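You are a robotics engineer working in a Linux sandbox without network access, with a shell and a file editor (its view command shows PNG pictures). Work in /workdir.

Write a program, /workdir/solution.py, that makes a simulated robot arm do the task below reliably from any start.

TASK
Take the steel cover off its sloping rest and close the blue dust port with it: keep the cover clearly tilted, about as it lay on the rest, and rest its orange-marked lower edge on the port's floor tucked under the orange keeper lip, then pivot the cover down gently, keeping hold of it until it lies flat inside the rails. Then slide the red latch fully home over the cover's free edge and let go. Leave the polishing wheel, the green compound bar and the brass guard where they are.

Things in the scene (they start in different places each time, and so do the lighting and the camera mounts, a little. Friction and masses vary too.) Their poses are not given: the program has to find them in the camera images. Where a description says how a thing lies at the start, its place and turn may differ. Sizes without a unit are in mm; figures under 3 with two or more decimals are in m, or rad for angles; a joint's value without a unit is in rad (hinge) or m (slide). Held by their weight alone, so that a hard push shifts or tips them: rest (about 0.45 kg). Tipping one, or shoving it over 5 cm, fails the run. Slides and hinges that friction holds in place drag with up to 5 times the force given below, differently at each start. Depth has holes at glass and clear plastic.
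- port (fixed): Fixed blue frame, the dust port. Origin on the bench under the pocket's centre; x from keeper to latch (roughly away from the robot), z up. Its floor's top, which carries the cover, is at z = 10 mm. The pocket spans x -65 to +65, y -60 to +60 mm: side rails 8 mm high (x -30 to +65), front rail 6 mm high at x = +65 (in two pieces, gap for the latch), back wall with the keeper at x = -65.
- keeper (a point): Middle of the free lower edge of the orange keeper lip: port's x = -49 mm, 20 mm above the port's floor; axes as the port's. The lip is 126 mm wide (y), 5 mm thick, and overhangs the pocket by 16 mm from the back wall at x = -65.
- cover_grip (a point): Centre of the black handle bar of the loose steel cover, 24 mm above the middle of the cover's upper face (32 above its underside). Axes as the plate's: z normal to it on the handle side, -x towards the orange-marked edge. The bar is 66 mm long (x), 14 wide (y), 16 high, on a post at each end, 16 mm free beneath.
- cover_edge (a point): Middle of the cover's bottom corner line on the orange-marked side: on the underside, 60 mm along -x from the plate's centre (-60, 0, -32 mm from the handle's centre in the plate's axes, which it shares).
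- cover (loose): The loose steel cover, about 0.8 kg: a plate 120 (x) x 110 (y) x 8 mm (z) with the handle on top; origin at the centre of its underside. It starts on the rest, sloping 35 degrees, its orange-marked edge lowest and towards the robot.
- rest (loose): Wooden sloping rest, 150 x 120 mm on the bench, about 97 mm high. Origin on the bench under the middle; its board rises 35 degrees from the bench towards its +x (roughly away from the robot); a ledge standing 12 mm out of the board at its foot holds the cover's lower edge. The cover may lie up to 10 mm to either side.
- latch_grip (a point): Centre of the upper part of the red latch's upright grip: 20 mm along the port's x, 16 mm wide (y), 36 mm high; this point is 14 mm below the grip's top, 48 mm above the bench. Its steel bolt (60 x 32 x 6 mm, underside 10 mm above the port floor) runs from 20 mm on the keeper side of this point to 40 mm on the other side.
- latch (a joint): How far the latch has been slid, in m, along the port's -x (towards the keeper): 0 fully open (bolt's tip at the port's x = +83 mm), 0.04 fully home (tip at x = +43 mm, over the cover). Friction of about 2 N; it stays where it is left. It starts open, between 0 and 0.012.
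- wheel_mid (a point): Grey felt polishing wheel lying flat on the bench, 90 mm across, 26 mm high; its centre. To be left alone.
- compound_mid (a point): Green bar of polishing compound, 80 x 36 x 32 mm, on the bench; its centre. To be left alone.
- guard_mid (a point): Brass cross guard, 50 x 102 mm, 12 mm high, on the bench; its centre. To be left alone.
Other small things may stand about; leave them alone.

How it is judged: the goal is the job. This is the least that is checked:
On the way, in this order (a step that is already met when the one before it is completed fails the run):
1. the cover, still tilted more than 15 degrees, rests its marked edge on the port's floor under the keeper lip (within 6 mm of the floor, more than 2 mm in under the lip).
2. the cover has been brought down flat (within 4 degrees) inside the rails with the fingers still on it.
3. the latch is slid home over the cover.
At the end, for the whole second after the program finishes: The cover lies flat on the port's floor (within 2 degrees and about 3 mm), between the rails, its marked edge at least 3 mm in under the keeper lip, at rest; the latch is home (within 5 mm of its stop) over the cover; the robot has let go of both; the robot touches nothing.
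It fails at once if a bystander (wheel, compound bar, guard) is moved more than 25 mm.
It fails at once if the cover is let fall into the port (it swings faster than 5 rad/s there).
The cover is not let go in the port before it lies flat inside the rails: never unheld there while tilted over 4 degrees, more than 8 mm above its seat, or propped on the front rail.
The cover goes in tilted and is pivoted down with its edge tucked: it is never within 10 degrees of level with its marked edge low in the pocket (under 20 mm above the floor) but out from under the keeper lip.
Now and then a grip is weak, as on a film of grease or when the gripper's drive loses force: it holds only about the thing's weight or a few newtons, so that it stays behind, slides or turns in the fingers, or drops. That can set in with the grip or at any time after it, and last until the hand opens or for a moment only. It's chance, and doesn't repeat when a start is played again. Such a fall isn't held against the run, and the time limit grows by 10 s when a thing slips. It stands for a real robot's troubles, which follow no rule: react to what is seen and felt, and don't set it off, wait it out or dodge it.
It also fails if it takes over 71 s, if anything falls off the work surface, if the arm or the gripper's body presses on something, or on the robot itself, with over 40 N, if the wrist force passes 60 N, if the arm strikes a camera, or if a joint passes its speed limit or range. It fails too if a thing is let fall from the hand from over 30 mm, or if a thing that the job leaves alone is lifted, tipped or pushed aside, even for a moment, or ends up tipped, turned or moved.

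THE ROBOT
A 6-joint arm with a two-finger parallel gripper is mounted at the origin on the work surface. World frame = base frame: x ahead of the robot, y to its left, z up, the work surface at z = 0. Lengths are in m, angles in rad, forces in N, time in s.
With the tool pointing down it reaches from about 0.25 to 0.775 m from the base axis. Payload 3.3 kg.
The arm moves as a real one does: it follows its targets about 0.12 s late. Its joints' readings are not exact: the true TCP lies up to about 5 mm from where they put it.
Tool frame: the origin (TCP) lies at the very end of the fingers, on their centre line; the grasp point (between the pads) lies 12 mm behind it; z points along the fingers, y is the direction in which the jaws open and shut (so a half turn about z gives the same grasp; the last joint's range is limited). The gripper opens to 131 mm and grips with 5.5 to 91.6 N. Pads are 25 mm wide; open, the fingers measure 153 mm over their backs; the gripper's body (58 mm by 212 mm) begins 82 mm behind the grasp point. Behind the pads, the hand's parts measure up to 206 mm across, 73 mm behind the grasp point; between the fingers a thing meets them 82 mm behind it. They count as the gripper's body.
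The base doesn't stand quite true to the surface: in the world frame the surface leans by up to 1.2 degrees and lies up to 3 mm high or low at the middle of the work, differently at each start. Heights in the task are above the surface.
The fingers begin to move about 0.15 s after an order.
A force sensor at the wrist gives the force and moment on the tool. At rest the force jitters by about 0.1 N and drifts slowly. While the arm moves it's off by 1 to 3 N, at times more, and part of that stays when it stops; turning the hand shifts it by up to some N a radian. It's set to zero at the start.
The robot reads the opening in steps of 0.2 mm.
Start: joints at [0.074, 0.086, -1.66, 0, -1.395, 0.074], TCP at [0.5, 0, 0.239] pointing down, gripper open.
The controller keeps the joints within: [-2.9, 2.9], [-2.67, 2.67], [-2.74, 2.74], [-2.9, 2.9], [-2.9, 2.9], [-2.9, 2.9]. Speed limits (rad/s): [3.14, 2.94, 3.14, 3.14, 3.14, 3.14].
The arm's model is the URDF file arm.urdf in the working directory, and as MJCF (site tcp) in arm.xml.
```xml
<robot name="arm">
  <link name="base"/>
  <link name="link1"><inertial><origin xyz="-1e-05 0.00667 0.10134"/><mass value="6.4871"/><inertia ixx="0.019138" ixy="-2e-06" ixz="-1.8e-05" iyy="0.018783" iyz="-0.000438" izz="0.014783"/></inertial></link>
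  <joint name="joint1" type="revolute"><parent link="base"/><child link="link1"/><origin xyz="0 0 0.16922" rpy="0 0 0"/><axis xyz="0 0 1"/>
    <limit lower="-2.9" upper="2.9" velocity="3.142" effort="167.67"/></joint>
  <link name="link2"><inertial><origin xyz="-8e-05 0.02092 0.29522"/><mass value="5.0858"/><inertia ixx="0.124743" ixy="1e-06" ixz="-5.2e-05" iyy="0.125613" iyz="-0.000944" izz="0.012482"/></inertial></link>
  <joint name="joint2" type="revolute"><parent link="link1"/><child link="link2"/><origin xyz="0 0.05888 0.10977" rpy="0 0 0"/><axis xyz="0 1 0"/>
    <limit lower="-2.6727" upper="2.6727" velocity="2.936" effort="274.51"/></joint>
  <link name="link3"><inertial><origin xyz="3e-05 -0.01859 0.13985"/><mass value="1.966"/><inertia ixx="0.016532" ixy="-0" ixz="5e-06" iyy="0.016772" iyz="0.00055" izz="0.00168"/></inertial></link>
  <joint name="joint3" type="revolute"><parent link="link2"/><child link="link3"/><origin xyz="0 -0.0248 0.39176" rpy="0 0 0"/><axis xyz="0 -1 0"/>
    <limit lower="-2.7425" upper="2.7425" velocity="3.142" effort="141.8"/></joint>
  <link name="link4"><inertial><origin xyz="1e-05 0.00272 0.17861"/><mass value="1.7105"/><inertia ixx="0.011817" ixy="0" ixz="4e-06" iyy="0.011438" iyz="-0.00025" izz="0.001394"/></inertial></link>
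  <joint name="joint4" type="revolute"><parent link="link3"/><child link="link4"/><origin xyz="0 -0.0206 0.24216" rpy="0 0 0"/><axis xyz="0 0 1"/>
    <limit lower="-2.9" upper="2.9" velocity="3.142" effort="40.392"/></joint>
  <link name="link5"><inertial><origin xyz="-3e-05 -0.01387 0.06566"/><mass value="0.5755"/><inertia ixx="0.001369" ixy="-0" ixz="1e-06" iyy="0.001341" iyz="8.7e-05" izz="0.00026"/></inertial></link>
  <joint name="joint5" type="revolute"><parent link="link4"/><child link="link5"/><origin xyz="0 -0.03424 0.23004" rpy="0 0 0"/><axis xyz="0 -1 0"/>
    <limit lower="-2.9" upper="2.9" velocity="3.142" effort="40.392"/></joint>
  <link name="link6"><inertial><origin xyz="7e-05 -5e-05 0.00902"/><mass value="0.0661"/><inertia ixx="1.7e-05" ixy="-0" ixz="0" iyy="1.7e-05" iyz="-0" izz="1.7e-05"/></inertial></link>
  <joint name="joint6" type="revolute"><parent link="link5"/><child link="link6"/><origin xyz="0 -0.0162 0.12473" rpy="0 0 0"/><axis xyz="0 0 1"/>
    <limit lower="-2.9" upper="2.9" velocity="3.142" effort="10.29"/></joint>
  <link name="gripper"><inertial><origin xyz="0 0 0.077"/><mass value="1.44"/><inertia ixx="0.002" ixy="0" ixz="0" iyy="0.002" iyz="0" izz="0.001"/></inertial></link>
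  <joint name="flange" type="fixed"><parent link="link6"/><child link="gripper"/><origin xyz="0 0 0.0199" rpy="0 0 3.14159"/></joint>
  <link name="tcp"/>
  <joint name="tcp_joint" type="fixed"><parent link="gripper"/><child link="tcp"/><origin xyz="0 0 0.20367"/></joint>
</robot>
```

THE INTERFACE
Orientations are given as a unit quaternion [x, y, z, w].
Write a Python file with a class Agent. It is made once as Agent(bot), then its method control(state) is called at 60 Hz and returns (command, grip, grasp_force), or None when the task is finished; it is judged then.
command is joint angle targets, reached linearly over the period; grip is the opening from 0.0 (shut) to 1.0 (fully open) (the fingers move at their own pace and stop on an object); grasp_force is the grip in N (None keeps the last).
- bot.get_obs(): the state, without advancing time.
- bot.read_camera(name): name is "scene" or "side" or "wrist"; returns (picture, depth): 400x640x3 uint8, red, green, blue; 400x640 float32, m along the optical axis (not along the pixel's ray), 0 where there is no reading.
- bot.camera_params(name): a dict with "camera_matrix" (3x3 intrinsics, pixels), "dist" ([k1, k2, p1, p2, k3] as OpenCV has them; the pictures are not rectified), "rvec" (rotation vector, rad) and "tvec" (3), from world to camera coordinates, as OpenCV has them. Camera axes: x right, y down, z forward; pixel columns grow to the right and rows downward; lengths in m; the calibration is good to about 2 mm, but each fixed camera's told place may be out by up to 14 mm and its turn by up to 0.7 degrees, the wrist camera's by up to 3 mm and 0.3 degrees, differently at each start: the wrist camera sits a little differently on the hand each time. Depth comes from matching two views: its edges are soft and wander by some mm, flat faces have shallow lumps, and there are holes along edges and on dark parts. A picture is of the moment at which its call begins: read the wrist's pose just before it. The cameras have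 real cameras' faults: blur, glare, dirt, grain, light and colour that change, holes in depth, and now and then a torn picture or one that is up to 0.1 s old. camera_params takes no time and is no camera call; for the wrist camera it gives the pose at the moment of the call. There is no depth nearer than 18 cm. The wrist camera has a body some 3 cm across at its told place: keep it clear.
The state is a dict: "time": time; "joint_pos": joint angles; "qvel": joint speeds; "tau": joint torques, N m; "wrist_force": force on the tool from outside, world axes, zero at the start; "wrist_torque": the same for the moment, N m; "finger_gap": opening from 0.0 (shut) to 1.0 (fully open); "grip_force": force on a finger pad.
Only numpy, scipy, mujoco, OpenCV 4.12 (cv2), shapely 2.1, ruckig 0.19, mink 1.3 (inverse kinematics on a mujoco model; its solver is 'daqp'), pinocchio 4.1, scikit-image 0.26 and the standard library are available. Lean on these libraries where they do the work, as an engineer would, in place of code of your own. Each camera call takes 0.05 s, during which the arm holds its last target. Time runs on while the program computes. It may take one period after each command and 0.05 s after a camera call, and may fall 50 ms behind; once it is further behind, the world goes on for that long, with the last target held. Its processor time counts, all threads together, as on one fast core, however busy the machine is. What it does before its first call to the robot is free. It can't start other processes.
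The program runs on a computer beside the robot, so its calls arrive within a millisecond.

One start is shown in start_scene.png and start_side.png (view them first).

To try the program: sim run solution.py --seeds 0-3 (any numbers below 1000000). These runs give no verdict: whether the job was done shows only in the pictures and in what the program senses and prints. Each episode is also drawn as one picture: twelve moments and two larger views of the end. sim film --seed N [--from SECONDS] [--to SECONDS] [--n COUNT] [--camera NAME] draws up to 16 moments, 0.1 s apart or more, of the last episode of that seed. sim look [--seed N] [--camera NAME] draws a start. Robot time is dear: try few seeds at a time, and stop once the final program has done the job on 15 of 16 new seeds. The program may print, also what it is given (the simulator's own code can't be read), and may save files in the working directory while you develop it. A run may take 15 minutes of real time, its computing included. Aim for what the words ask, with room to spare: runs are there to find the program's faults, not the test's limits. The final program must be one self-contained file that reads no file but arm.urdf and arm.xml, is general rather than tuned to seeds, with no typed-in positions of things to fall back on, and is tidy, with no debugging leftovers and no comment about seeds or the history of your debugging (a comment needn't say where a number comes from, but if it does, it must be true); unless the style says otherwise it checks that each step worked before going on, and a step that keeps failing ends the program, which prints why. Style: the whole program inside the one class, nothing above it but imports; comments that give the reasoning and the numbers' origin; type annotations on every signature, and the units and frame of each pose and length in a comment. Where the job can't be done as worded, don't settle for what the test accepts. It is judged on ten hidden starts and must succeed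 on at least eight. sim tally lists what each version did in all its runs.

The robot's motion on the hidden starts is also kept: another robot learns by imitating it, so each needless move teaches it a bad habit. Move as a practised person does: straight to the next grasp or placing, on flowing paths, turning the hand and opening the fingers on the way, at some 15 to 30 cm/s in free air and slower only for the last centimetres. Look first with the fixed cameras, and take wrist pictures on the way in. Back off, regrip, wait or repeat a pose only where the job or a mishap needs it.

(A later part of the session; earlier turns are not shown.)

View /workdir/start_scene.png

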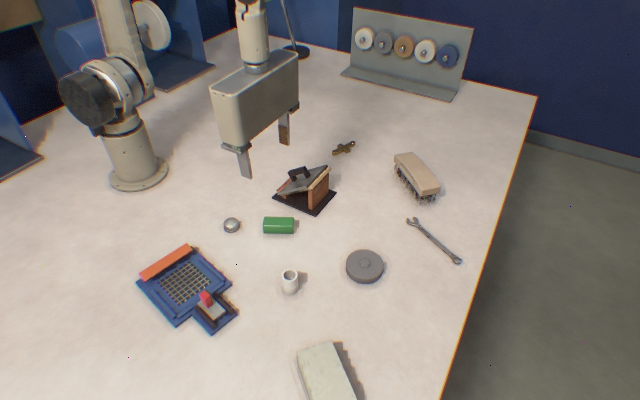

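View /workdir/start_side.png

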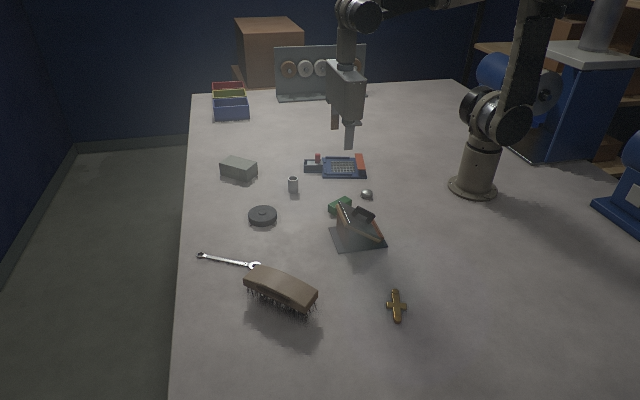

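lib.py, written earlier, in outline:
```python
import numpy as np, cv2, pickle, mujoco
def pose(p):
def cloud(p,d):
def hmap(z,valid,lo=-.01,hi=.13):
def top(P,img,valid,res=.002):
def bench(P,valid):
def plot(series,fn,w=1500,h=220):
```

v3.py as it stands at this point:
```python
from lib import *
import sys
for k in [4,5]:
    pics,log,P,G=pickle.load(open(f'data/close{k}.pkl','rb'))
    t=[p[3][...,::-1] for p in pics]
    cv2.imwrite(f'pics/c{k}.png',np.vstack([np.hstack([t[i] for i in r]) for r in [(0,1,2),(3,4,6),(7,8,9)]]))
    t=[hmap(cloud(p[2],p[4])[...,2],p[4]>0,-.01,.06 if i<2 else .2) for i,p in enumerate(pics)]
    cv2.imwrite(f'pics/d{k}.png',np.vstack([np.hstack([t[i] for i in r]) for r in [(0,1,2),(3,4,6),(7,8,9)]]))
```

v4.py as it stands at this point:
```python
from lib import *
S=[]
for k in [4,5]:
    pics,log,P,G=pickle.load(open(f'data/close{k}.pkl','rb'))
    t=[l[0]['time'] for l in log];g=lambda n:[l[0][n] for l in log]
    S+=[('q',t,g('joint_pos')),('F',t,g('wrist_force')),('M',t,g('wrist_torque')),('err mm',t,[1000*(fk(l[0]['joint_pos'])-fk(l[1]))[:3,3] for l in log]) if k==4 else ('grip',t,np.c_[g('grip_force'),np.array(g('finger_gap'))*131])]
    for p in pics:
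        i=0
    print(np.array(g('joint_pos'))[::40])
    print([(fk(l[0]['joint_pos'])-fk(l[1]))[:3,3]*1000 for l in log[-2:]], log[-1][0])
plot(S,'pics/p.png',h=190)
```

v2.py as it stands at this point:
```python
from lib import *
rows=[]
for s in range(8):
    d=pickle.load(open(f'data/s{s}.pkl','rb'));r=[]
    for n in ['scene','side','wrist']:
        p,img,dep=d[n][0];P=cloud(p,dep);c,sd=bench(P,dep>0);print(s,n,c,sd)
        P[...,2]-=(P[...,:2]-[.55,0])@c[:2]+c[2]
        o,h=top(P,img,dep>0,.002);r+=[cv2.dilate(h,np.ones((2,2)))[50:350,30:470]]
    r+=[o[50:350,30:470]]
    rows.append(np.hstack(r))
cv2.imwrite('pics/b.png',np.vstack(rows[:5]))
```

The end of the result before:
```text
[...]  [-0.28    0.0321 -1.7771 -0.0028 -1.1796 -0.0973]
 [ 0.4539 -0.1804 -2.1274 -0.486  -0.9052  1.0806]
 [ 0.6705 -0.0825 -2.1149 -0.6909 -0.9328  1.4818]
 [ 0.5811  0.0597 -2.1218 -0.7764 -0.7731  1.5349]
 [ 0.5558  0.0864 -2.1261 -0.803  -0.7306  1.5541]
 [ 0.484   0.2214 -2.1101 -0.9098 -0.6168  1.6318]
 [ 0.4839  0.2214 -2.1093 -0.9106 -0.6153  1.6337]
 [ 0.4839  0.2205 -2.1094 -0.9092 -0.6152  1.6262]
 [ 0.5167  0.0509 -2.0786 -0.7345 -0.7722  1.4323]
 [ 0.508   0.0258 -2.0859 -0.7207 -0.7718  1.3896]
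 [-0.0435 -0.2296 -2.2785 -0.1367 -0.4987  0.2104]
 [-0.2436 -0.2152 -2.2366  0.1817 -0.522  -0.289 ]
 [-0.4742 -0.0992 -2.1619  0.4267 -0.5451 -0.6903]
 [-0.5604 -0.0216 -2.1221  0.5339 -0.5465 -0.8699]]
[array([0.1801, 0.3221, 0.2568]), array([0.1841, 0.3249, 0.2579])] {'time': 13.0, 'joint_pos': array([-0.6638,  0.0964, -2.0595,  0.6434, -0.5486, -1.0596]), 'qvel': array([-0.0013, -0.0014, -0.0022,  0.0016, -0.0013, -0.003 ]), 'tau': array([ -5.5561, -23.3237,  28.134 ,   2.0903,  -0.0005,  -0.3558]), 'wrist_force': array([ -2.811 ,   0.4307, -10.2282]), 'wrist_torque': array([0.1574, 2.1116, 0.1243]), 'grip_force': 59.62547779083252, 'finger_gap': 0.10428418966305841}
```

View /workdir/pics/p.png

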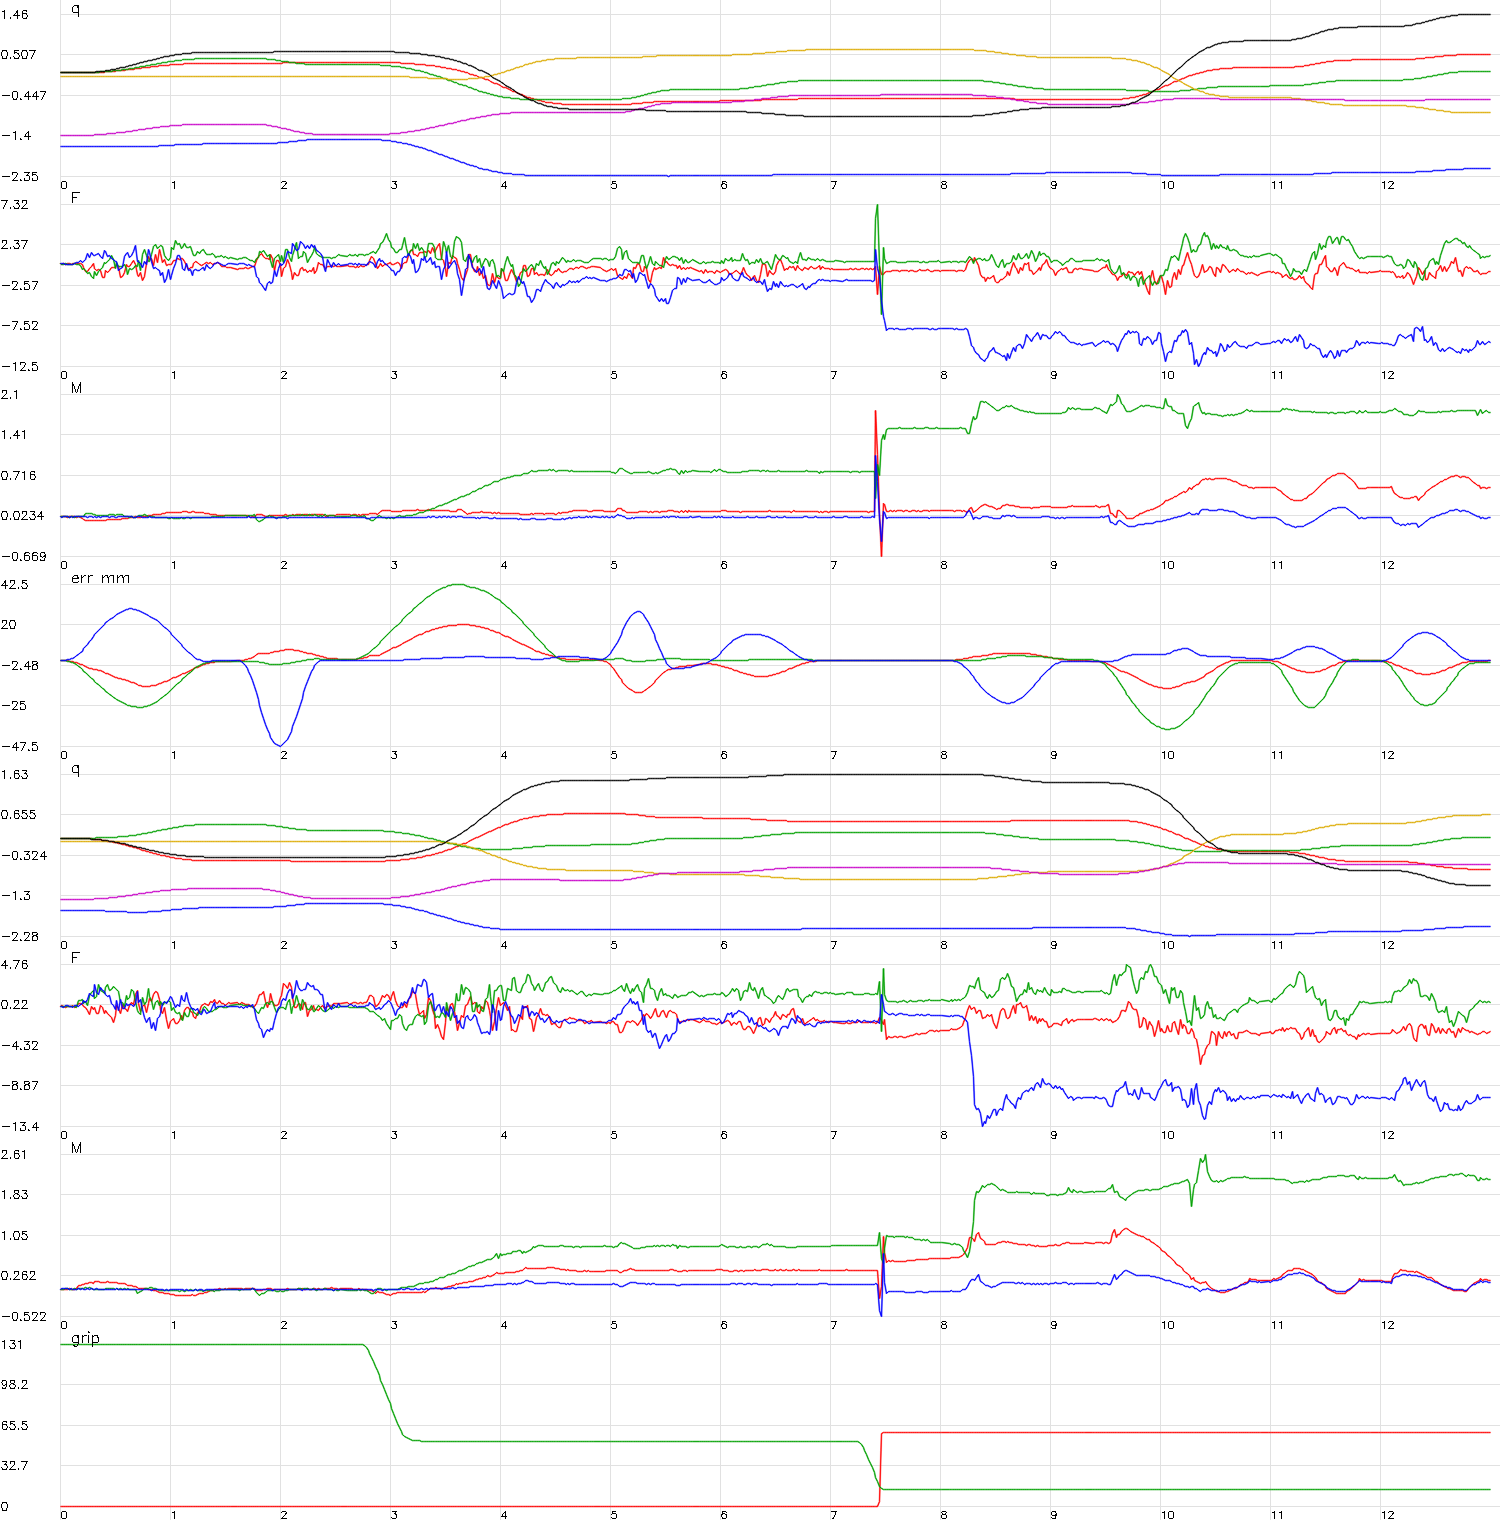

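```bash
cd /workdir; cat >> lib.py <<'E'
from scipy.spatial.transform import Rotation as Ro
def project(p,X):
    return cv2.projectPoints(np.asarray(X,float).reshape(-1,3),np.array(p['rvec']),np.array(p['tvec']),np.array(p['camera_matrix']),np.array(p['dist']))[0].reshape(-1,2)
def T(p=(0,0,0),yaw=0,pitch=0):
    M=np.eye(4);M[:3,:3]=Ro.from_euler('ZY',[yaw,-pitch],degrees=True).as_matrix();M[:3,3]=p;return M
E
cat > v5.py <<'E'
from lib import *
out=[]
for k,i in [(4,0),(4,1)]:
    pics,log,P,G=pickle.load(open(f'data/close{k}.pkl','rb'))
    _,tcp,p,img,dep=pics[i];C=cloud(p,dep);c,_=bench(C,dep>0);print(c)
    n=np.r_[-c[:2],1];n/=np.linalg.norm(n);x=P[:3,0]-n*(n@P[:3,0]);x/=np.linalg.norm(x);M=P.copy();M[:3,:3]=np.c_[x,np.cross(n,x),n];M[2,3]=(M[:2,3]-[.55,0])@c[:2]+c[2]
    gx,gy=np.meshgrid(np.arange(175,-95,-.25)/1000,np.arange(95,-95,-.25)/1000,indexing='ij')
    X=np.stack([gx,gy,gx*0+.01],-1)@M[:3,:3].T+M[:3,3];uv=project(p,X).reshape(*gx.shape,2).astype(np.float32)
    r=cv2.remap((255*(img[...,::-1]/255.)**.6).astype(np.uint8),uv[...,0],uv[...,1],cv2.INTER_CUBIC)
    for v in range(-90,171,10):
        cv2.putText(r,str(v),(0,(175-v)*4+4),0,.4,(0,0,255));r[(175-v)*4,30::6]=(0,255,255)
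    for v in range(-90,91,10):
        cv2.putText(r,str(v),((95-v)*4-8,10),0,.35,(0,0,255));r[20::6,(95-v)*4]=(0,255,255)
    out.append(r)
    L=(C[dep>0]-M[:3,3])@M[:3,:3]*1000
    for nm,b in dict(floor=(45,55,-40,40),lip=(-68,-55,-50,50),grip=(92,100,-4,4),bolt=(115,130,-10,10),guide=(90,140,19,23),rail=(-20,50,63,66)).items():
        m=(L[:,0]>b[0])&(L[:,0]<b[1])&(L[:,1]>b[2])&(L[:,1]<b[3]);print(nm,np.median(L[m,2]) if m.any() else 0)
    for nm,lo,hi in [('lip',31,39),('guide',23,30),('grip',57,66)]:
        m=(L[:,2]>lo)&(L[:,2]<hi)&(abs(L[:,1])<80)&((L[:,0]>60)&(L[:,0]<170) if nm!='lip' else (L[:,0]<-30)&(L[:,0]>-90));print(nm,np.percentile(L[m],[.5,99.5],axis=0).T.ravel())
cv2.imwrite('pics/p.png',np.hstack(out))
import mink
c=mink.Configuration(mujoco.MjModel.from_xml_path('arm.xml'));t=mink.FrameTask('tcp','site',1.,1.)
for pos,yaw in [((.36,-.25,.06),-10),((.36,-.25,.06),-35),((.36,-.15,.06),-20),((.38,0,.16),0),((.42,0,.16),0),((.36,-.25,.06),25),((.66,.3,.08),-35)]:
    c.update(np.array([0.074,0.086,-1.66,0,-1.395,0.074]))
    for u in np.linspace(0,1,60):
        t.set_target(mink.SE3.from_matrix(T(np.array([.5,0,.24])*(1-u)+u*np.array(pos),yaw*u,35*u)@np.diag([1.,-1,-1,1])))
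        for _ in range(2):c.integrate_inplace(mink.solve_ik(c,[t],1.,'daqp',1e-6,limits=[]),1.)
    print(pos,yaw,c.q)
E
python v5.py
```

View /workdir/pics/p.png

```text
[-0.0175 -0.0028 -0.0005]
floor 10.233065832065877
lip 10.124088590782748
grip 61.75878901657495
bolt 26.00651733459705
guide 26.923197017216474
rail 97.77926732624836
lip [-50.1198 -44.1968 -62.1584  58.7333  31.3502  36.2907]
guide [ 82.6565 150.61   -26.5935  25.4716  23.5734  28.6963]
grip [ 92.5146 111.1091  -8.5853   6.7068  57.6039  63.6471]
[-0.0175 -0.0027 -0.0011]
floor 10.021912189339911
lip 34.92931326420101
grip 61.67102820488083
bolt 26.00202209726699
guide 26.92500029406865
rail 230.27602306736125
lip [-74.653  -45.977  -62.7638  58.9667  31.6147  36.9256]
guide [ 83.4855 149.8557 -25.4117  26.0083  23.1764  29.0198]
grip [ 91.7759 109.3095  -7.4429   6.9078  57.3883  64.1978]
(0.36, -0.25, 0.06) -10 [-0.8366 -0.2131 -2.4428  0.7603 -0.5371 -1.2533]
(0.36, -0.25, 0.06) -35 [-0.4622 -0.3241 -2.6347 -0.3645 -0.2406  0.477 ]
(0.36, -0.15, 0.06) -20 [-0.2515 -0.5354 -2.7344 -0.1691 -0.3385  0.2397]
(0.38, 0, 0.16) 0 [ 0.2023 -0.8121 -2.6215 -0.1721 -0.7384  0.2943]
(0.42, 0, 0.16) 0 [ 0.1656 -0.6288 -2.5411 -0.161  -0.6311  0.2664]
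(0.36, -0.25, 0.06) 25 [-1.0189  0.0852 -2.1655  0.7634 -0.9686 -1.9268]
(0.66, 0.3, 0.08) -35 [ 0.7328  0.6341 -1.514  -0.7368 -0.9821  1.7625]
```

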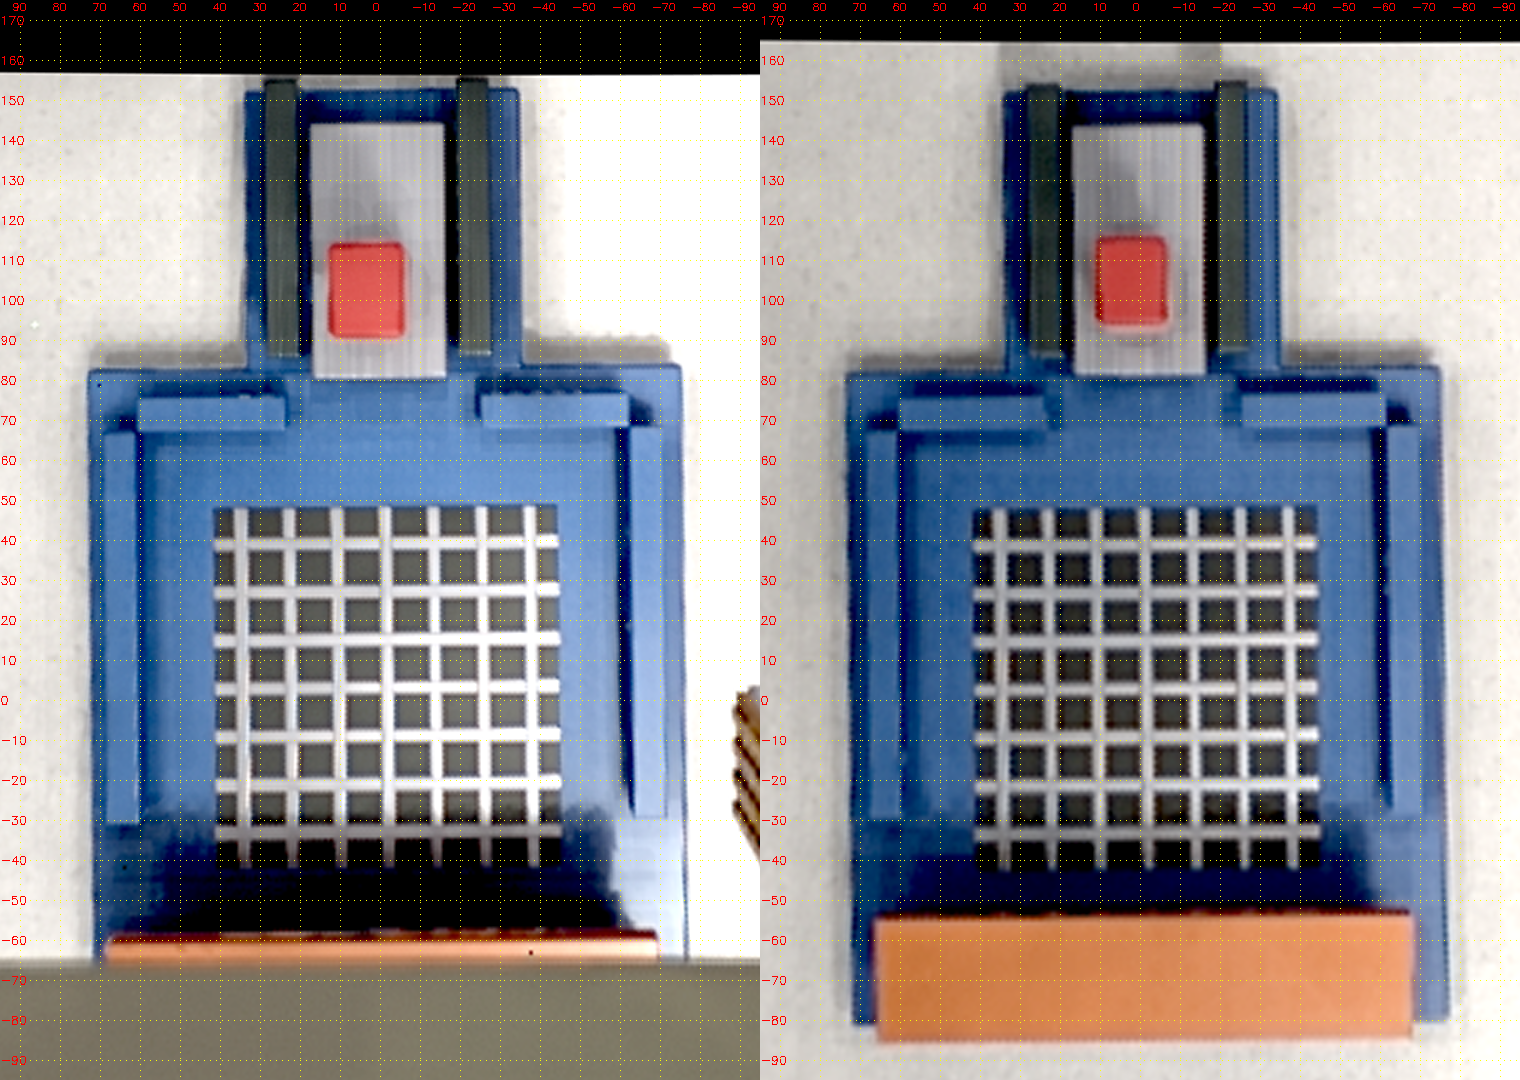

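```bash
cd /workdir; mkdir -p src; cat > src/a_head.py <<'E'
from collections import deque
from collections.abc import Callable, Generator
from dataclasses import dataclass
from typing import Any

import cv2
import mink
import mujoco
import numpy as np
import ruckig
import shapely
from scipy import fft
from scipy.interpolate import BSpline
from scipy.spatial.transform import Rotation


class Agent:
    """Closes the dust port: takes the cover, tucks it under the keeper, pivots it down, latches it.

    Units are m, rad, s and N unless a comment says otherwise. A pose is a 4x4 matrix, and is in the
    world frame unless its comment names another. The port's and the cover's frames are the task's.
    The job is one generator, which yields once per control period.
    """

    class Mishap(Exception):
        """A step did not work; the text says why."""

    @dataclass
    class View:
        """One picture, and where it was taken from."""
        colour: np.ndarray  # rows x columns x RGB
        depth: np.ndarray  # m along the optical axis, 0 in holes
        points: np.ndarray  # m, world frame, one per pixel
        matrix: np.ndarray  # intrinsics, pixels
        dist: np.ndarray  # OpenCV's distortion coefficients
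        camera: np.ndarray  # the camera's pose
        tcp: np.ndarray  # the tool's pose at that moment
        velocity: np.ndarray  # the tool's, m/s, world frame

    @dataclass
    class Estimate:
        """A pose and how well it is known."""
        pose: np.ndarray
        cov: np.ndarray  # of (x, y, z, roll, pitch, yaw) in the thing's own frame; m and rad

    PERIOD = 1 / 60

    # Shapes as boxes (x0, x1, y0, y1, z0, z1), m, each in its thing's frame. The pocket, the lip's
    # free edge and the cover are from the task; the rest was measured in wrist pictures.
    PORT_BOXES = np.array([
        [-0.081, 0.080, -0.074, 0.074, 0.0, 0.010],  # base
        [0.080, 0.149, -0.034, 0.034, 0.0, 0.010],  # tab under the latch
        [0.083, 0.149, -0.026, 0.026, 0.010, 0.027],  # latch guides
        [-0.030, 0.065, 0.060, 0.068, 0.010, 0.018],  # side rails
        [-0.030, 0.065, -0.068, -0.060, 0.010, 0.018],
        [-0.077, -0.049, -0.063, 0.063, 0.030, 0.035],  # keeper lip
        [-0.077, -0.065, -0.063, 0.063, 0.010, 0.030]])  # back wall
    PLATE_BOXES = np.array([[-0.060, 0.060, -0.055, 0.055, 0.0, 0.008]])
    FLOOR = 0.010  # m, the port's floor above the bench
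    PLATE = 0.008  # m, the plate's thickness
    SLOPE = np.radians(35)  # the cover's tilt on the rest, kept until it is tucked

    # Height map for the first search: m, world frame; covers all that the arm can reach ahead.
    CELL = 0.006
    MAP_ORIGIN = np.array([0.15, -0.576])
    MAP_SHAPE = (128, 192)
    YAWS = np.radians(np.arange(-60, 61, 5))  # port and rest both point roughly away from the robot

E
cat > src/c_see.py <<'E'
    # ------------------------------------------------------------------ geometry

    @staticmethod
    def _pose(x: float = 0.0, y: float = 0.0, z: float = 0.0, yaw: float = 0.0,
              tilt: float = 0.0) -> np.ndarray:
        """Pose at (x, y, z), turned by yaw about z, with its +x then raised by tilt."""
        cy, sy, ct, st = np.cos(yaw), np.sin(yaw), np.cos(tilt), np.sin(tilt)
        return np.array([[cy * ct, -sy, -cy * st, x], [sy * ct, cy, -sy * st, y],
                         [st, 0.0, ct, z], [0.0, 0.0, 0.0, 1.0]])

    @staticmethod
    def _step(twist: np.ndarray) -> np.ndarray:
        """Pose from a shift (m) and a rotation vector (rad)."""
        pose = np.eye(4)
        pose[:3, :3] = Rotation.from_rotvec(twist[3:]).as_matrix()
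        pose[:3, 3] = twist[:3]
        return pose

    @staticmethod
    def _between(a: np.ndarray, b: np.ndarray) -> np.ndarray:
        """Shift (m) and rotation vector (rad) from pose a to pose b, in a's frame."""
        relative = np.linalg.solve(a, b)
        return np.r_[relative[:3, 3], Rotation.from_matrix(relative[:3, :3]).as_rotvec()]

    @staticmethod
    def _apply(pose: np.ndarray, points: np.ndarray) -> np.ndarray:
        """Points (m) given in the pose's frame, in its parent's frame."""
        return points @ pose[:3, :3].T + pose[:3, 3]

    @staticmethod
    def _local(pose: np.ndarray, points: np.ndarray) -> np.ndarray:
        """Points (m) given in the parent's frame, in the pose's frame."""
        return (points - pose[:3, 3]) @ pose[:3, :3]

    @staticmethod
    def _yaw(pose: np.ndarray) -> float:
        """Heading (rad) of the pose's x axis."""
        return float(np.arctan2(pose[1, 0], pose[0, 0]))

    # ------------------------------------------------------------------ pictures

    def _look(self, name: str) -> View:
        """Take a picture and turn its depth into world points."""
        state = self.bot.get_obs()
        params = self.bot.camera_params(name)
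        colour, depth = self.bot.read_camera(name)
        joints, speeds = np.asarray(state["joint_pos"]), np.asarray(state["qvel"])
        tcp = self._forward(joints)
        velocity = (self._forward(joints + speeds * self.PERIOD) - tcp)[:3, 3] / self.PERIOD
        matrix, dist = np.asarray(params["camera_matrix"]), np.asarray(params["dist"])
        camera = np.linalg.inv(self._step(np.r_[np.ravel(params["tvec"]), np.ravel(params["rvec"])]))
        if name not in self.rays:
            # Distortion is smooth, so every fourth pixel is undistorted and the rest interpolated.
            rows, cols = depth.shape
            grid = np.dstack(np.meshgrid(np.arange(1.5, cols, 4), np.arange(1.5, rows, 4)))
            rays = cv2.undistortPoints(grid.reshape(-1, 1, 2), matrix, dist).reshape(grid.shape)
            rays = cv2.resize(rays.astype(np.float32), (cols, rows))
            self.rays[name] = np.dstack([rays, np.ones_like(depth)])
        points = cv2.transform(self.rays[name] * depth[..., None], camera[:3])
        return self.View(colour, depth, points, matrix, dist, camera, tcp, velocity)

    def _pixels(self, view: View, points: np.ndarray) -> np.ndarray:
        """Where world points (m) appear in the picture: (column, row)."""
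        seen = self._local(view.camera, points)
        return cv2.projectPoints(seen, np.zeros(3), np.zeros(3), view.matrix, view.dist)[0][:, 0]

    @staticmethod
    def _sample(image: np.ndarray, pixels: np.ndarray, mode: int = cv2.INTER_LINEAR) -> np.ndarray:
        """The image at a 2-D array of (column, row) places; 0 outside it."""
        return cv2.remap(image, pixels.astype(np.float32), None, mode)

    @staticmethod
    def _cloud(view: View, stride: int) -> np.ndarray:
        """World points (m) of every stride-th pixel that has depth."""
        return view.points[::stride, ::stride][view.depth[::stride, ::stride] > 0].astype(float)

    def _level(self, pose: np.ndarray, points: np.ndarray, height: float, reach: float,
               least: int = 150) -> np.ndarray | None:
        """Lay the pose's plane z = height on the main plane among world points within reach (m).

        None if fewer than `least` points lie on it.
        """
        local = self._local(pose, points) - [0, 0, height]
        local = local[np.abs(local[:, 2]) < reach]
        if len(local) < least:
            return None
        design = np.c_[local[:, :2], np.ones(len(local))]
        plane = np.array([0.0, 0.0, np.median(local[:, 2])])
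        # The band narrows to about twice the depth's noise, shedding whatever stands on the plane.
        for band in np.geomspace(reach / 2, 0.0025, 6):
            near = np.abs(local[:, 2] - design @ plane) < band
            if near.sum() < least:
                return None
            plane = np.linalg.lstsq(design[near], local[near, 2], rcond=None)[0]
        turn = np.array([0, 0, height + plane[2], np.arctan(plane[1]), -np.arctan(plane[0]), 0])
        return pose @ self._step(turn) @ self._pose(z=-height)

    # ------------------------------------------------------------------ first search

    def _templates(self, boxes: np.ndarray, slopes: np.ndarray, scale: float) -> tuple:
        """Spectra of a thing's height map at each of YAWS.

        The map is the boxes' tops (m, thing's frame; later ones cover earlier ones), each rising
        along x by its slope. Heights are compared as phases at two rates (scale, rad/m, and a slower
        one that breaks the ambiguity), so a stray thing nearby costs only a bounded penalty.
        """
        rates = scale * np.array([1.0, 0.43])
        u, v = np.meshgrid(*[fft.fftfreq(n, 1 / n) * self.CELL for n in self.MAP_SHAPE], indexing="ij")
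        spectra = []
        for yaw in self.YAWS:
            x, y = u * np.cos(yaw) + v * np.sin(yaw), v * np.cos(yaw) - u * np.sin(yaw)
            height = np.full(self.MAP_SHAPE, np.nan)
            for (x0, x1, y0, y1, _, top), slope in zip(boxes, slopes):
                inside = (x > x0) & (x < x1) & (y > y0) & (y < y1)
                height[inside] = top + slope * x[inside]
            known = ~np.isnan(height)
            phases = np.exp(1j * rates[:, None] * height[known])
            phases -= phases.mean(axis=1, keepdims=True)  # so that bare bench scores nothing
            kernel = np.zeros((2, *self.MAP_SHAPE), np.complex64)
            kernel[:, known] = phases / np.sum(np.abs(phases) ** 2)
            spectra.append(np.conj(fft.fft2(kernel)))
        return rates, np.array(spectra)

    def _relief(self, view: View) -> tuple[np.ndarray, np.ndarray] | None:
        """The bench's pose as this view has it, and heights (m) above it by map cell, NaN if unseen."""
        points = self._cloud(view, 2)
        # The bench is fitted in the middle of the work area, where the arm's base and the floor are not.
        middle = (np.abs(points[:, 0] - 0.53) < 0.27) & (np.abs(points[:, 1]) < 0.45)
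        bench = self._level(np.eye(4), points[middle][::4], 0.0, 0.05)
        if bench is None:
            return None
        height = self._local(bench, points)[:, 2]
        cell = np.floor((points[:, :2] - self.MAP_ORIGIN) / self.CELL).astype(int)
        keep = np.all((cell >= 0) & (cell < self.MAP_SHAPE), axis=1)
        keep &= (height > -0.02) & (height < 0.14)  # the handle's top on the rest is at 0.12 m
        relief = np.full(self.MAP_SHAPE, np.nan)
        np.fmax.at(relief, tuple(cell[keep].T), height[keep])
        return bench, relief

    def _match(self, reliefs: list[np.ndarray], templates: tuple) -> tuple[np.ndarray, float]:
        """Best pose on the bench (bench frame) for a template, and its score: 1 is a perfect match."""
        rates, spectra = templates
        phases = np.nan_to_num(np.exp(1j * rates[:, None, None, None] * np.array(reliefs)))
        views = np.maximum(np.sum(~np.isnan(reliefs), axis=0), 1)
        spectrum = fft.fft2((phases.sum(axis=1) / views).astype(np.complex64))
        score = fft.ifft2((spectra * spectrum).sum(axis=1)).real
        turn, *cell = np.unravel_index(score.argmax(), score.shape)
        x, y = self.MAP_ORIGIN + (np.array(cell) + 0.5) * self.CELL
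        return self._pose(x, y, yaw=self.YAWS[turn]), float(score.max())

    # ------------------------------------------------------------------ fine fits

    @staticmethod
    def _edges(boxes: np.ndarray) -> tuple[np.ndarray, np.ndarray]:
        """Points every 4 mm along the boxes' level edges (m, thing's frame), and outward normals."""
        points, normals = [], []
        for x0, x1, y0, y1, z0, z1 in boxes:
            for z in (z0, z1):
                for sign, x, y in ((-1, x0, y0), (1, x1, y1)):
                    across, along = np.arange(y0 + 0.003, y1, 0.004), np.arange(x0 + 0.003, x1, 0.004)
                    points += [(x, t, z) for t in across] + [(t, y, z) for t in along]
                    normals += [(sign, 0, 0)] * len(across) + [(0, sign, 0)] * len(along)
        return np.array(points), np.array(normals, float)

    def _silhouette(self, view: View, pose: np.ndarray, boxes: np.ndarray, edges: tuple,
                    nearest: np.ndarray) -> tuple[np.ndarray, np.ndarray, np.ndarray]:
        """The visible points of a thing's outline: pixels, pixels per m outwards, and how far (m)
        each moves outwards for a unit change in the thing's (x, y, yaw)."""
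        points, normals = edges
        to_camera = np.linalg.solve(view.camera, pose)
        corners = self._apply(to_camera, np.stack(
            [boxes[:, [i, j, k]] for i in (0, 1) for j in (2, 3) for k in (4, 5)], axis=1))
        shape = shapely.union_all(shapely.convex_hull(shapely.multipoints(corners[..., :2] / corners[..., 2:])))
        beyond = self._apply(to_camera, points + 0.0003 * normals)
        keep = ~shapely.contains_xy(shape, *(beyond[:, :2] / beyond[:, 2:]).T)
        keep &= np.all(np.abs(beyond[:, :2]) < beyond[:, 2:], axis=1)  # the lens model holds to 45 degrees
        if not keep.any():
            return np.zeros((0, 2)), np.zeros((0, 2)), np.zeros((0, 3))
        points, normals, distance = points[keep], normals[keep], beyond[keep, 2]
        pixels = self._pixels(view, self._apply(pose, points))
        outwards = (self._pixels(view, self._apply(pose, points + 0.001 * normals)) - pixels) / 0.001
        # Hidden points have something nearer in front of them, or no depth at all (the hand).
        keep = np.abs(self._sample(nearest, pixels[None], cv2.INTER_NEAREST)[0] - distance) < 0.03
        lever = np.c_[normals[:, :2], np.cross(points, normals)[:, 2]]
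        return pixels[keep], outwards[keep], lever[keep]

    def _fit_outline(self, view: View, pose: np.ndarray, boxes: np.ndarray, edges: tuple,
                     inside: np.ndarray, reach: float) -> Estimate | None:
        """Slide and turn a levelled pose until its outline lies on the picture's.

        `inside` is an image that is near 1 on the thing and near 0 off it. It picks the right edge
        within reach (m); the sharper colour picture then places that edge. None if too little fits.
        """
        nearest = cv2.erode(np.where(view.depth > 0, view.depth, np.float32(9)), np.ones((9, 9), np.uint8))
        pixels, outwards, lever = self._silhouette(view, pose, boxes, edges, nearest)
        if len(pixels) < 20:
            return None
        # Try every shift and turn (to a tenth of a radian at a reach of 20 mm), in 1 mm bins.
        shifts = np.arange(-reach, reach + 1e-6, 0.0015)
        trials = np.stack(np.meshgrid(shifts, shifts, np.linspace(-6, 6, 9) * reach), -1).reshape(-1, 3)
        some = slice(None, None, 1 + len(pixels) // 70)
        half = int(2200 * reach) + 2
        offsets = np.arange(-half - 2, half + 3) * 0.001
        profile = self._sample(inside, pixels[some, None] + offsets[:, None] * outwards[some, None])
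        drop = np.maximum(profile[:, :-4] + profile[:, 1:-3] - profile[:, 3:-1] - profile[:, 4:], 0)
        bins = np.clip(np.rint(trials @ lever[some].T * 1000).astype(int) + half, 0, 2 * half)
        votes = drop[np.arange(len(drop)), bins].mean(axis=1)
        # Where the outline doesn't tell, the smallest change wins.
        x, y, yaw = trials[np.argmax(votes - 0.02 * np.abs(trials * [1, 1, 0.1]).sum(axis=1) / reach)]
        pose = pose @ self._pose(x, y, yaw=yaw)
        if votes.max() < 0.25:
            return None

        weak = np.diag(1 / np.square([0.02, 0.02, 0.2]))  # keeps unseen directions finite
        for window in (0.003, 0.0015):
            pixels, outwards, lever = self._silhouette(view, pose, boxes, edges, nearest)
            if len(pixels) < 20:
                return None
            offsets = np.arange(-window - 0.0005, window + 0.00051, 0.00025)
            profile = self._sample(view.colour, pixels[:, None] + offsets[:, None] * outwards[:, None])
            contrast = np.linalg.norm(profile[:, 4:].astype(float) - profile[:, :-4], axis=2)
            error = offsets[2:-2][contrast.argmax(axis=1)]
            clear = (contrast.max(axis=1) > 10) & (np.abs(error) < window - 1e-4)  # 10 levels: above the grain
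            change = np.zeros(3)
            for spread in (0.002, 0.001, 0.0007, 0.0007):
                weight = clear / (1 + ((error - lever @ change) / spread) ** 2) ** 2
                # Neighbouring points err together, so each counts as no better than 2 mm.
                information = (lever.T * weight) @ lever / 0.002 ** 2 + weak
                change = np.linalg.solve(information, lever.T @ (weight * error) / 0.002 ** 2)
            pose = pose @ self._pose(*change[:2], yaw=change[2])
        if weight.sum() < max(12, 0.35 * len(weight)):
            return None
        cov = np.diag(np.square([0, 0, 0.001, 0.006, 0.006, 0]))  # the plane, from depth
        cov[np.ix_([0, 1, 5], [0, 1, 5])] = np.linalg.inv(information)
        return self.Estimate(pose, cov)

    def _fit_port(self, view: View, guess: np.ndarray, reach: float) -> Estimate | None:
        """The port's pose in a wrist picture, searched within reach (m) of a guess."""
        points = self._cloud(view, 6)
        pose = self._level(guess, points[np.linalg.norm(points - guess[:3, 3], axis=1) < 0.3], 0.0, 0.025)
        if pose is None:
            return None
        # The frame is coloured or dark, while the bench stays grey even in shadow.
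        red, green, blue = cv2.split(view.colour)
        low, high = cv2.min(cv2.min(red, green), blue), cv2.max(cv2.max(red, green), blue)
        inside = 1 - low / (high + np.float32(12))
        return self._fit_outline(view, pose, self.PORT_BOXES, self.port_edges, inside, reach)

    def _fit_cover(self, view: View, guess: np.ndarray, reach: float) -> Estimate | None:
        """The cover's pose in a wrist picture, searched within reach (m) of a guess."""
        points = self._cloud(view, 3)
        x, y, _ = np.abs(self._local(guess, points)).T
        # The plate's face, less its rim and the strip of handle and fingers.
        pose = self._level(guess, points[(x < 0.052) & (y < 0.047) & (y > 0.012)], self.PLATE, 0.008 + reach, 60)
        if pose is None:
            return None
        # Bare steel takes any colour, so the plate is told by its plane, with glare holes closed.
        height = cv2.transform(view.points, np.linalg.inv(pose)[2:3]) - self.PLATE
        inside = ((np.abs(height) < 0.003) & (view.depth > 0)).astype(np.uint8)
        inside = cv2.morphologyEx(inside, cv2.MORPH_CLOSE, np.ones((9, 9), np.uint8)).astype(np.float32)
        return self._fit_outline(view, pose, self.PLATE_BOXES, self.plate_edges, inside, reach)

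    def _prepare_models(self) -> None:
        """Outlines and search templates."""
        self.port_edges = self._edges(self.PORT_BOXES)
        self.plate_edges = self._edges(self.PLATE_BOXES)
        # Each template has a rim of bare bench. The latch's grip is drawn in the middle of its play.
        port = np.vstack([[[-0.098, 0.098, -0.092, 0.092, 0, 0], [0, 0.168, -0.052, 0.052, 0, 0]],
                          self.PORT_BOXES[:-1], [[0.087, 0.107, -0.008, 0.008, 0, 0.055]]])
        self.port_templates = self._templates(port, np.zeros(len(port)), 140.0)
        # The rest from above, about the cover's origin: the plate, and the handle 39 mm over it.
        rest = np.array([[-0.090, 0.090, -0.085, 0.085, 0, 0.003], [-0.060, 0.050, -0.057, 0.057, 0, 0.071],
                         [-0.050, 0.004, -0.007, 0.007, 0, 0.110]])
        self.rest_templates = self._templates(rest, np.tan(self.SLOPE) * np.array([0, 1, 1]), 60.0)
E
cat > off.py <<'E'
from lib import *
import time
def load():
    src=''.join(open('src/'+f).read() for f in ['a_head.py','c_see.py']);ns={'__name__':'__main__'};exec(src,ns);A=ns['Agent'];a=A();a.rays={};a._forward=fk;a._prepare_models();return a
class Bot:
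    def __init__(s,q,p,img,dep): s.q,s.p,s.r=q,p,(img,dep)
    def get_obs(s): return dict(joint_pos=s.q,qvel=np.zeros(6))
    def camera_params(s,n): return s.p
    def read_camera(s,n): return s.r
def view(a,n,p,img,dep,tcp=None):
    a.bot=Bot(np.zeros(6),p,img,dep);v=a._look(n);v.tcp=tcp;return v
def fmt(M):
    if M is None: return 'None'
    sd=''
    if hasattr(M,'pose'): sd=' sd'+np.array2string(np.sqrt(np.diag(M.cov))[[0,1,5]]*[1e3,1e3,57.3],precision=1);M=M.pose
    return np.array2string(np.r_[M[:3,3]*1000,Ro.from_matrix(M[:3,:3]).as_euler('ZYX',degrees=True)],precision=1)+sd
def draw(a,v,im,pose,boxes):
    if pose is None: return
    for x in a._pixels(v,a._apply(pose.pose,a._edges(boxes)[0])):
        if 0<=x[0]<639 and 0<=x[1]<399: im[int(round(x[1])),int(round(x[0]))]=(0,255,0)
if __name__=='__main__':
    a=load()
    for s in range(8):
        d=pickle.load(open(f'data/s{s}.pkl','rb'));t=time.time()
        V=[view(a,n,*d[n][0]) for n in ['scene','side','wrist']];R=[a._relief(v) for v in V]
        po,s1=a._match([r[1] for r in R],a.port_templates);re,s2=a._match([r[1] for r in R],a.rest_templates)
        po=R[2][0]@po;re=R[2][0]@re@a._pose(z=.061,tilt=a.SLOPE);t1=time.time()
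        f=a._fit_port(V[2],po,.018);t2=time.time();c=a._fit_cover(V[2],re,.018)
        print(s,'%.2f %.2f  t %.3f %.3f %.3f'%(s1,s2,t1-t,t2-t1,time.time()-t2));print('  ',fmt(po),fmt(f));print('  ',fmt(re),fmt(c))
        if s in (4,5):
            pics=pickle.load(open(f'data/close{s}.pkl','rb'))[0]
            for n,tcp,p,img,dep in pics:
                v=view(a,'wrist',p,img,dep,tcp);t=time.time();g=a._fit_port(v,po,.012);t=time.time()-t
                if n in('port','porthi','c140','c60','c0'): print('     ',n,fmt(g),'|',fmt(a._fit_cover(v,re,.012)))
                else:
                    h=a._fit_cover(v,tcp@np.diag([1,-1,-1,1])@a._pose(z=-.02),.012)
                    print('     ',n,fmt(g),'| hand',fmt(np.diag([1,-1,-1,1])@np.linalg.inv(tcp)@h.pose if h else None),round(t,3))
E
OMP_NUM_THREADS=1 python off.py
```

```text
0 0.70 0.79  t 0.084 0.016 0.008
   [543.  153.    0.5 -15.    0.5   0.8] [543.  150.6   0.4 -16.6   0.5   0.8] sd[0.4 0.3 0.2]
   [ 519.3 -267.9   54.9    9.3  -34.8    1.2] [ 515.8 -277.5   50.1    8.2  -34.7    1.4] sd[0.5 0.4 0.6]
1 0.76 0.72  t 0.051 0.010 0.006
   [ 548.9 -147.    -0.9   15.     1.2    0.4] [ 546.9 -147.2   -0.8   15.3    1.2    0.4] sd[0.3 0.2 0.2]
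   [652.2 243.   58.  -24.7 -33.8  -0.6] [637.1 250.5  49.9 -23.9 -33.7  -0.2] sd[0.6 0.5 0.8]
2 0.54 0.74  t 0.052 0.010 0.007
   [567.  291.   -1.3 -15.    0.2   0.6] [558.2 279.1  -1.4 -14.3   0.2   0.7] sd[0.6 0.4 0.3]
   [ 441.1 -267.7   53.2  -10.5  -34.8    0.8] [ 432.6 -276.4   47.8   -9.5  -34.7    1. ] sd[0.6 0.4 0.6]
3 0.78 0.78  t 0.053 0.016 0.010
   [ 543.  -111.    -6.     5.    -0.9    0.4] [ 544.1 -111.1   -5.9    2.5   -0.9    0.5] sd[0.4 0.3 0.3]
   [554.1 164.4  57.5 -35.6 -35.4   1.1] [550.1 163.6  52.8 -35.8 -35.    1.3] sd[0.7 0.3 0.5]
4 0.72 0.75  t 0.046 0.010 0.007
   [548.9 141.   -1.7 -15.    0.9  -0.4] [551.  141.5  -1.8 -14.4   0.9  -0.4] sd[0.4 0.3 0.2]
   [ 478.  -206.9   61.2   -4.9  -34.    -0.2] [ 473.3 -205.4   59.7   -6.5  -34.4   -0.5] sd[0.4 0.3 0.5]
      port [552.9 140.1  -1.  -14.6   0.9  -0.4] sd[0.4 0.3 0.2] | None
      porthi [551.6 140.5  -1.5 -14.5   0.9  -0.4] sd[0.3 0.3 0.2] | None
      c140 [554.5 143.4  -1.9 -14.4   0.9  -0.3] sd[0.8 0.3 0.2] | [ 474.6 -203.1   59.    -6.8  -33.9   -0.2] sd[0.4 0.4 0.5]
      c60 [553.6 143.2  -1.6 -14.3   0.9  -0.4] sd[1.  0.9 0.6] | [ 474.  -203.3   59.6   -6.6  -34.    -0.3] sd[0.4 0.4 0.6]
      c0 None | [ 473.4 -204.1   60.2   -6.5  -33.9   -0.5] sd[0.4 0.6 0.7]
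      grip None | hand [ -1.2  -0.7 -22.8   0.3   0.9  -0.2] 0.003
      lift [553.6 143.2  -1.5 -14.4   0.9  -0.3] sd[0.8 0.5 0.4] | hand [ -1.3  -0.6 -22.8   0.1   1.   -0.2] 0.008
      p160 [552.4 140.2  -2.  -14.4   1.   -0.5] sd[0.7 0.6 0.5] | hand [ -1.1  -0.6 -22.8   0.2   1.1  -0.2] 0.009
      p80 [552.7 139.2  -1.6 -14.5   1.   -0.5] sd[1.8 1.2 1.4] | hand [ -1.2  -0.2 -22.8   0.2   1.1  -0.2] 0.007
      p0 [553.  137.8  -0.9 -14.3   1.   -0.6] sd[1.  0.8 0.6] | hand [ -1.2  -0.4 -22.8   0.2   1.1  -0.1] 0.007
5 0.76 0.77  t 0.064 0.009 0.007
   [ 489.  -290.9   -9.7  -10.     0.4    0.9] [ 489.4 -289.5   -9.8   -7.7    0.4    1. ] sd[0.4 0.3 0.2]
   [603.3 104.   57.5 -30.5 -34.3   0.9] [600.2 108.9  53.7 -28.9 -34.3   1.2] sd[0.5 0.3 0.5]
      port [ 490.9 -288.9   -9.6   -7.7    0.3    1. ] sd[0.6 0.3 0.2] | None
      porthi [ 490.8 -289.2   -9.6   -7.3    0.3    1.1] sd[0.3 0.3 0.2] | None
      c140 [ 488.2 -292.4   -8.    -7.8    0.4    0.8] sd[0.7 0.5 0.3] | [601.5 104.7  56.1 -28.8 -34.3   1. ] sd[0.5 0.4 0.5]
      c60 [ 488.5 -292.8   -7.9   -7.6    0.4    0.9] sd[1.1 1.3 0.7] | [601.4 104.7  56.5 -28.3 -34.2   0.7] sd[0.5 0.6 0.7]
      c0 None | [601.7 105.5  56.7 -28.7 -34.2   1. ] sd[0.5 0.5 0.8]
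      grip None | hand [ -3.6  -1.2 -24.9  -0.9   0.7  -0.2] 0.004
      lift [ 488.4 -292.    -8.    -7.9    0.4    0.9] sd[0.8 0.7 0.5] | hand [ -2.5  -1.6 -24.9  -0.2   0.8  -0.6] 0.008
      p160 [ 489.6 -289.    -9.3   -7.7    0.4    1.1] sd[0.5 0.6 0.4] | hand [ -2.1  -1.7 -24.9  -0.5   0.9  -0.6] 0.007
      p80 [ 490.4 -288.6   -9.    -7.8    0.3    1.1] sd[0.7 0.6 0.4] | hand [ -2.1  -1.5 -24.9  -0.6   0.8  -0.6] 0.007
      p0 None | hand [ -2.1  -1.7 -24.9  -0.5   0.9  -0.7] 0.005
6 0.69 0.78  t 0.061 0.010 0.009
   [518.9 213.    2.6  -5.    1.2   0.2] [522.  208.4   2.6  -4.4   1.2   0.2] sd[0.4 0.2 0.2]
   [ 520.1 -231.3   61.1   14.6  -34.     0.7] None
7 0.67 0.69  t 0.050 0.010 0.008
   [ 399.  -255.    -8.1  -10.     0.1    0.9] [ 401.3 -263.4   -8.1   -9.5    0.     0.9] sd[0.5 0.3 0.3]
   [548.9 230.   60.8  -5.6 -35.    1.1] [536.7 233.5  57.1  -1.6 -35.1   0.9] sd[0.8 0.4 0.6]
```

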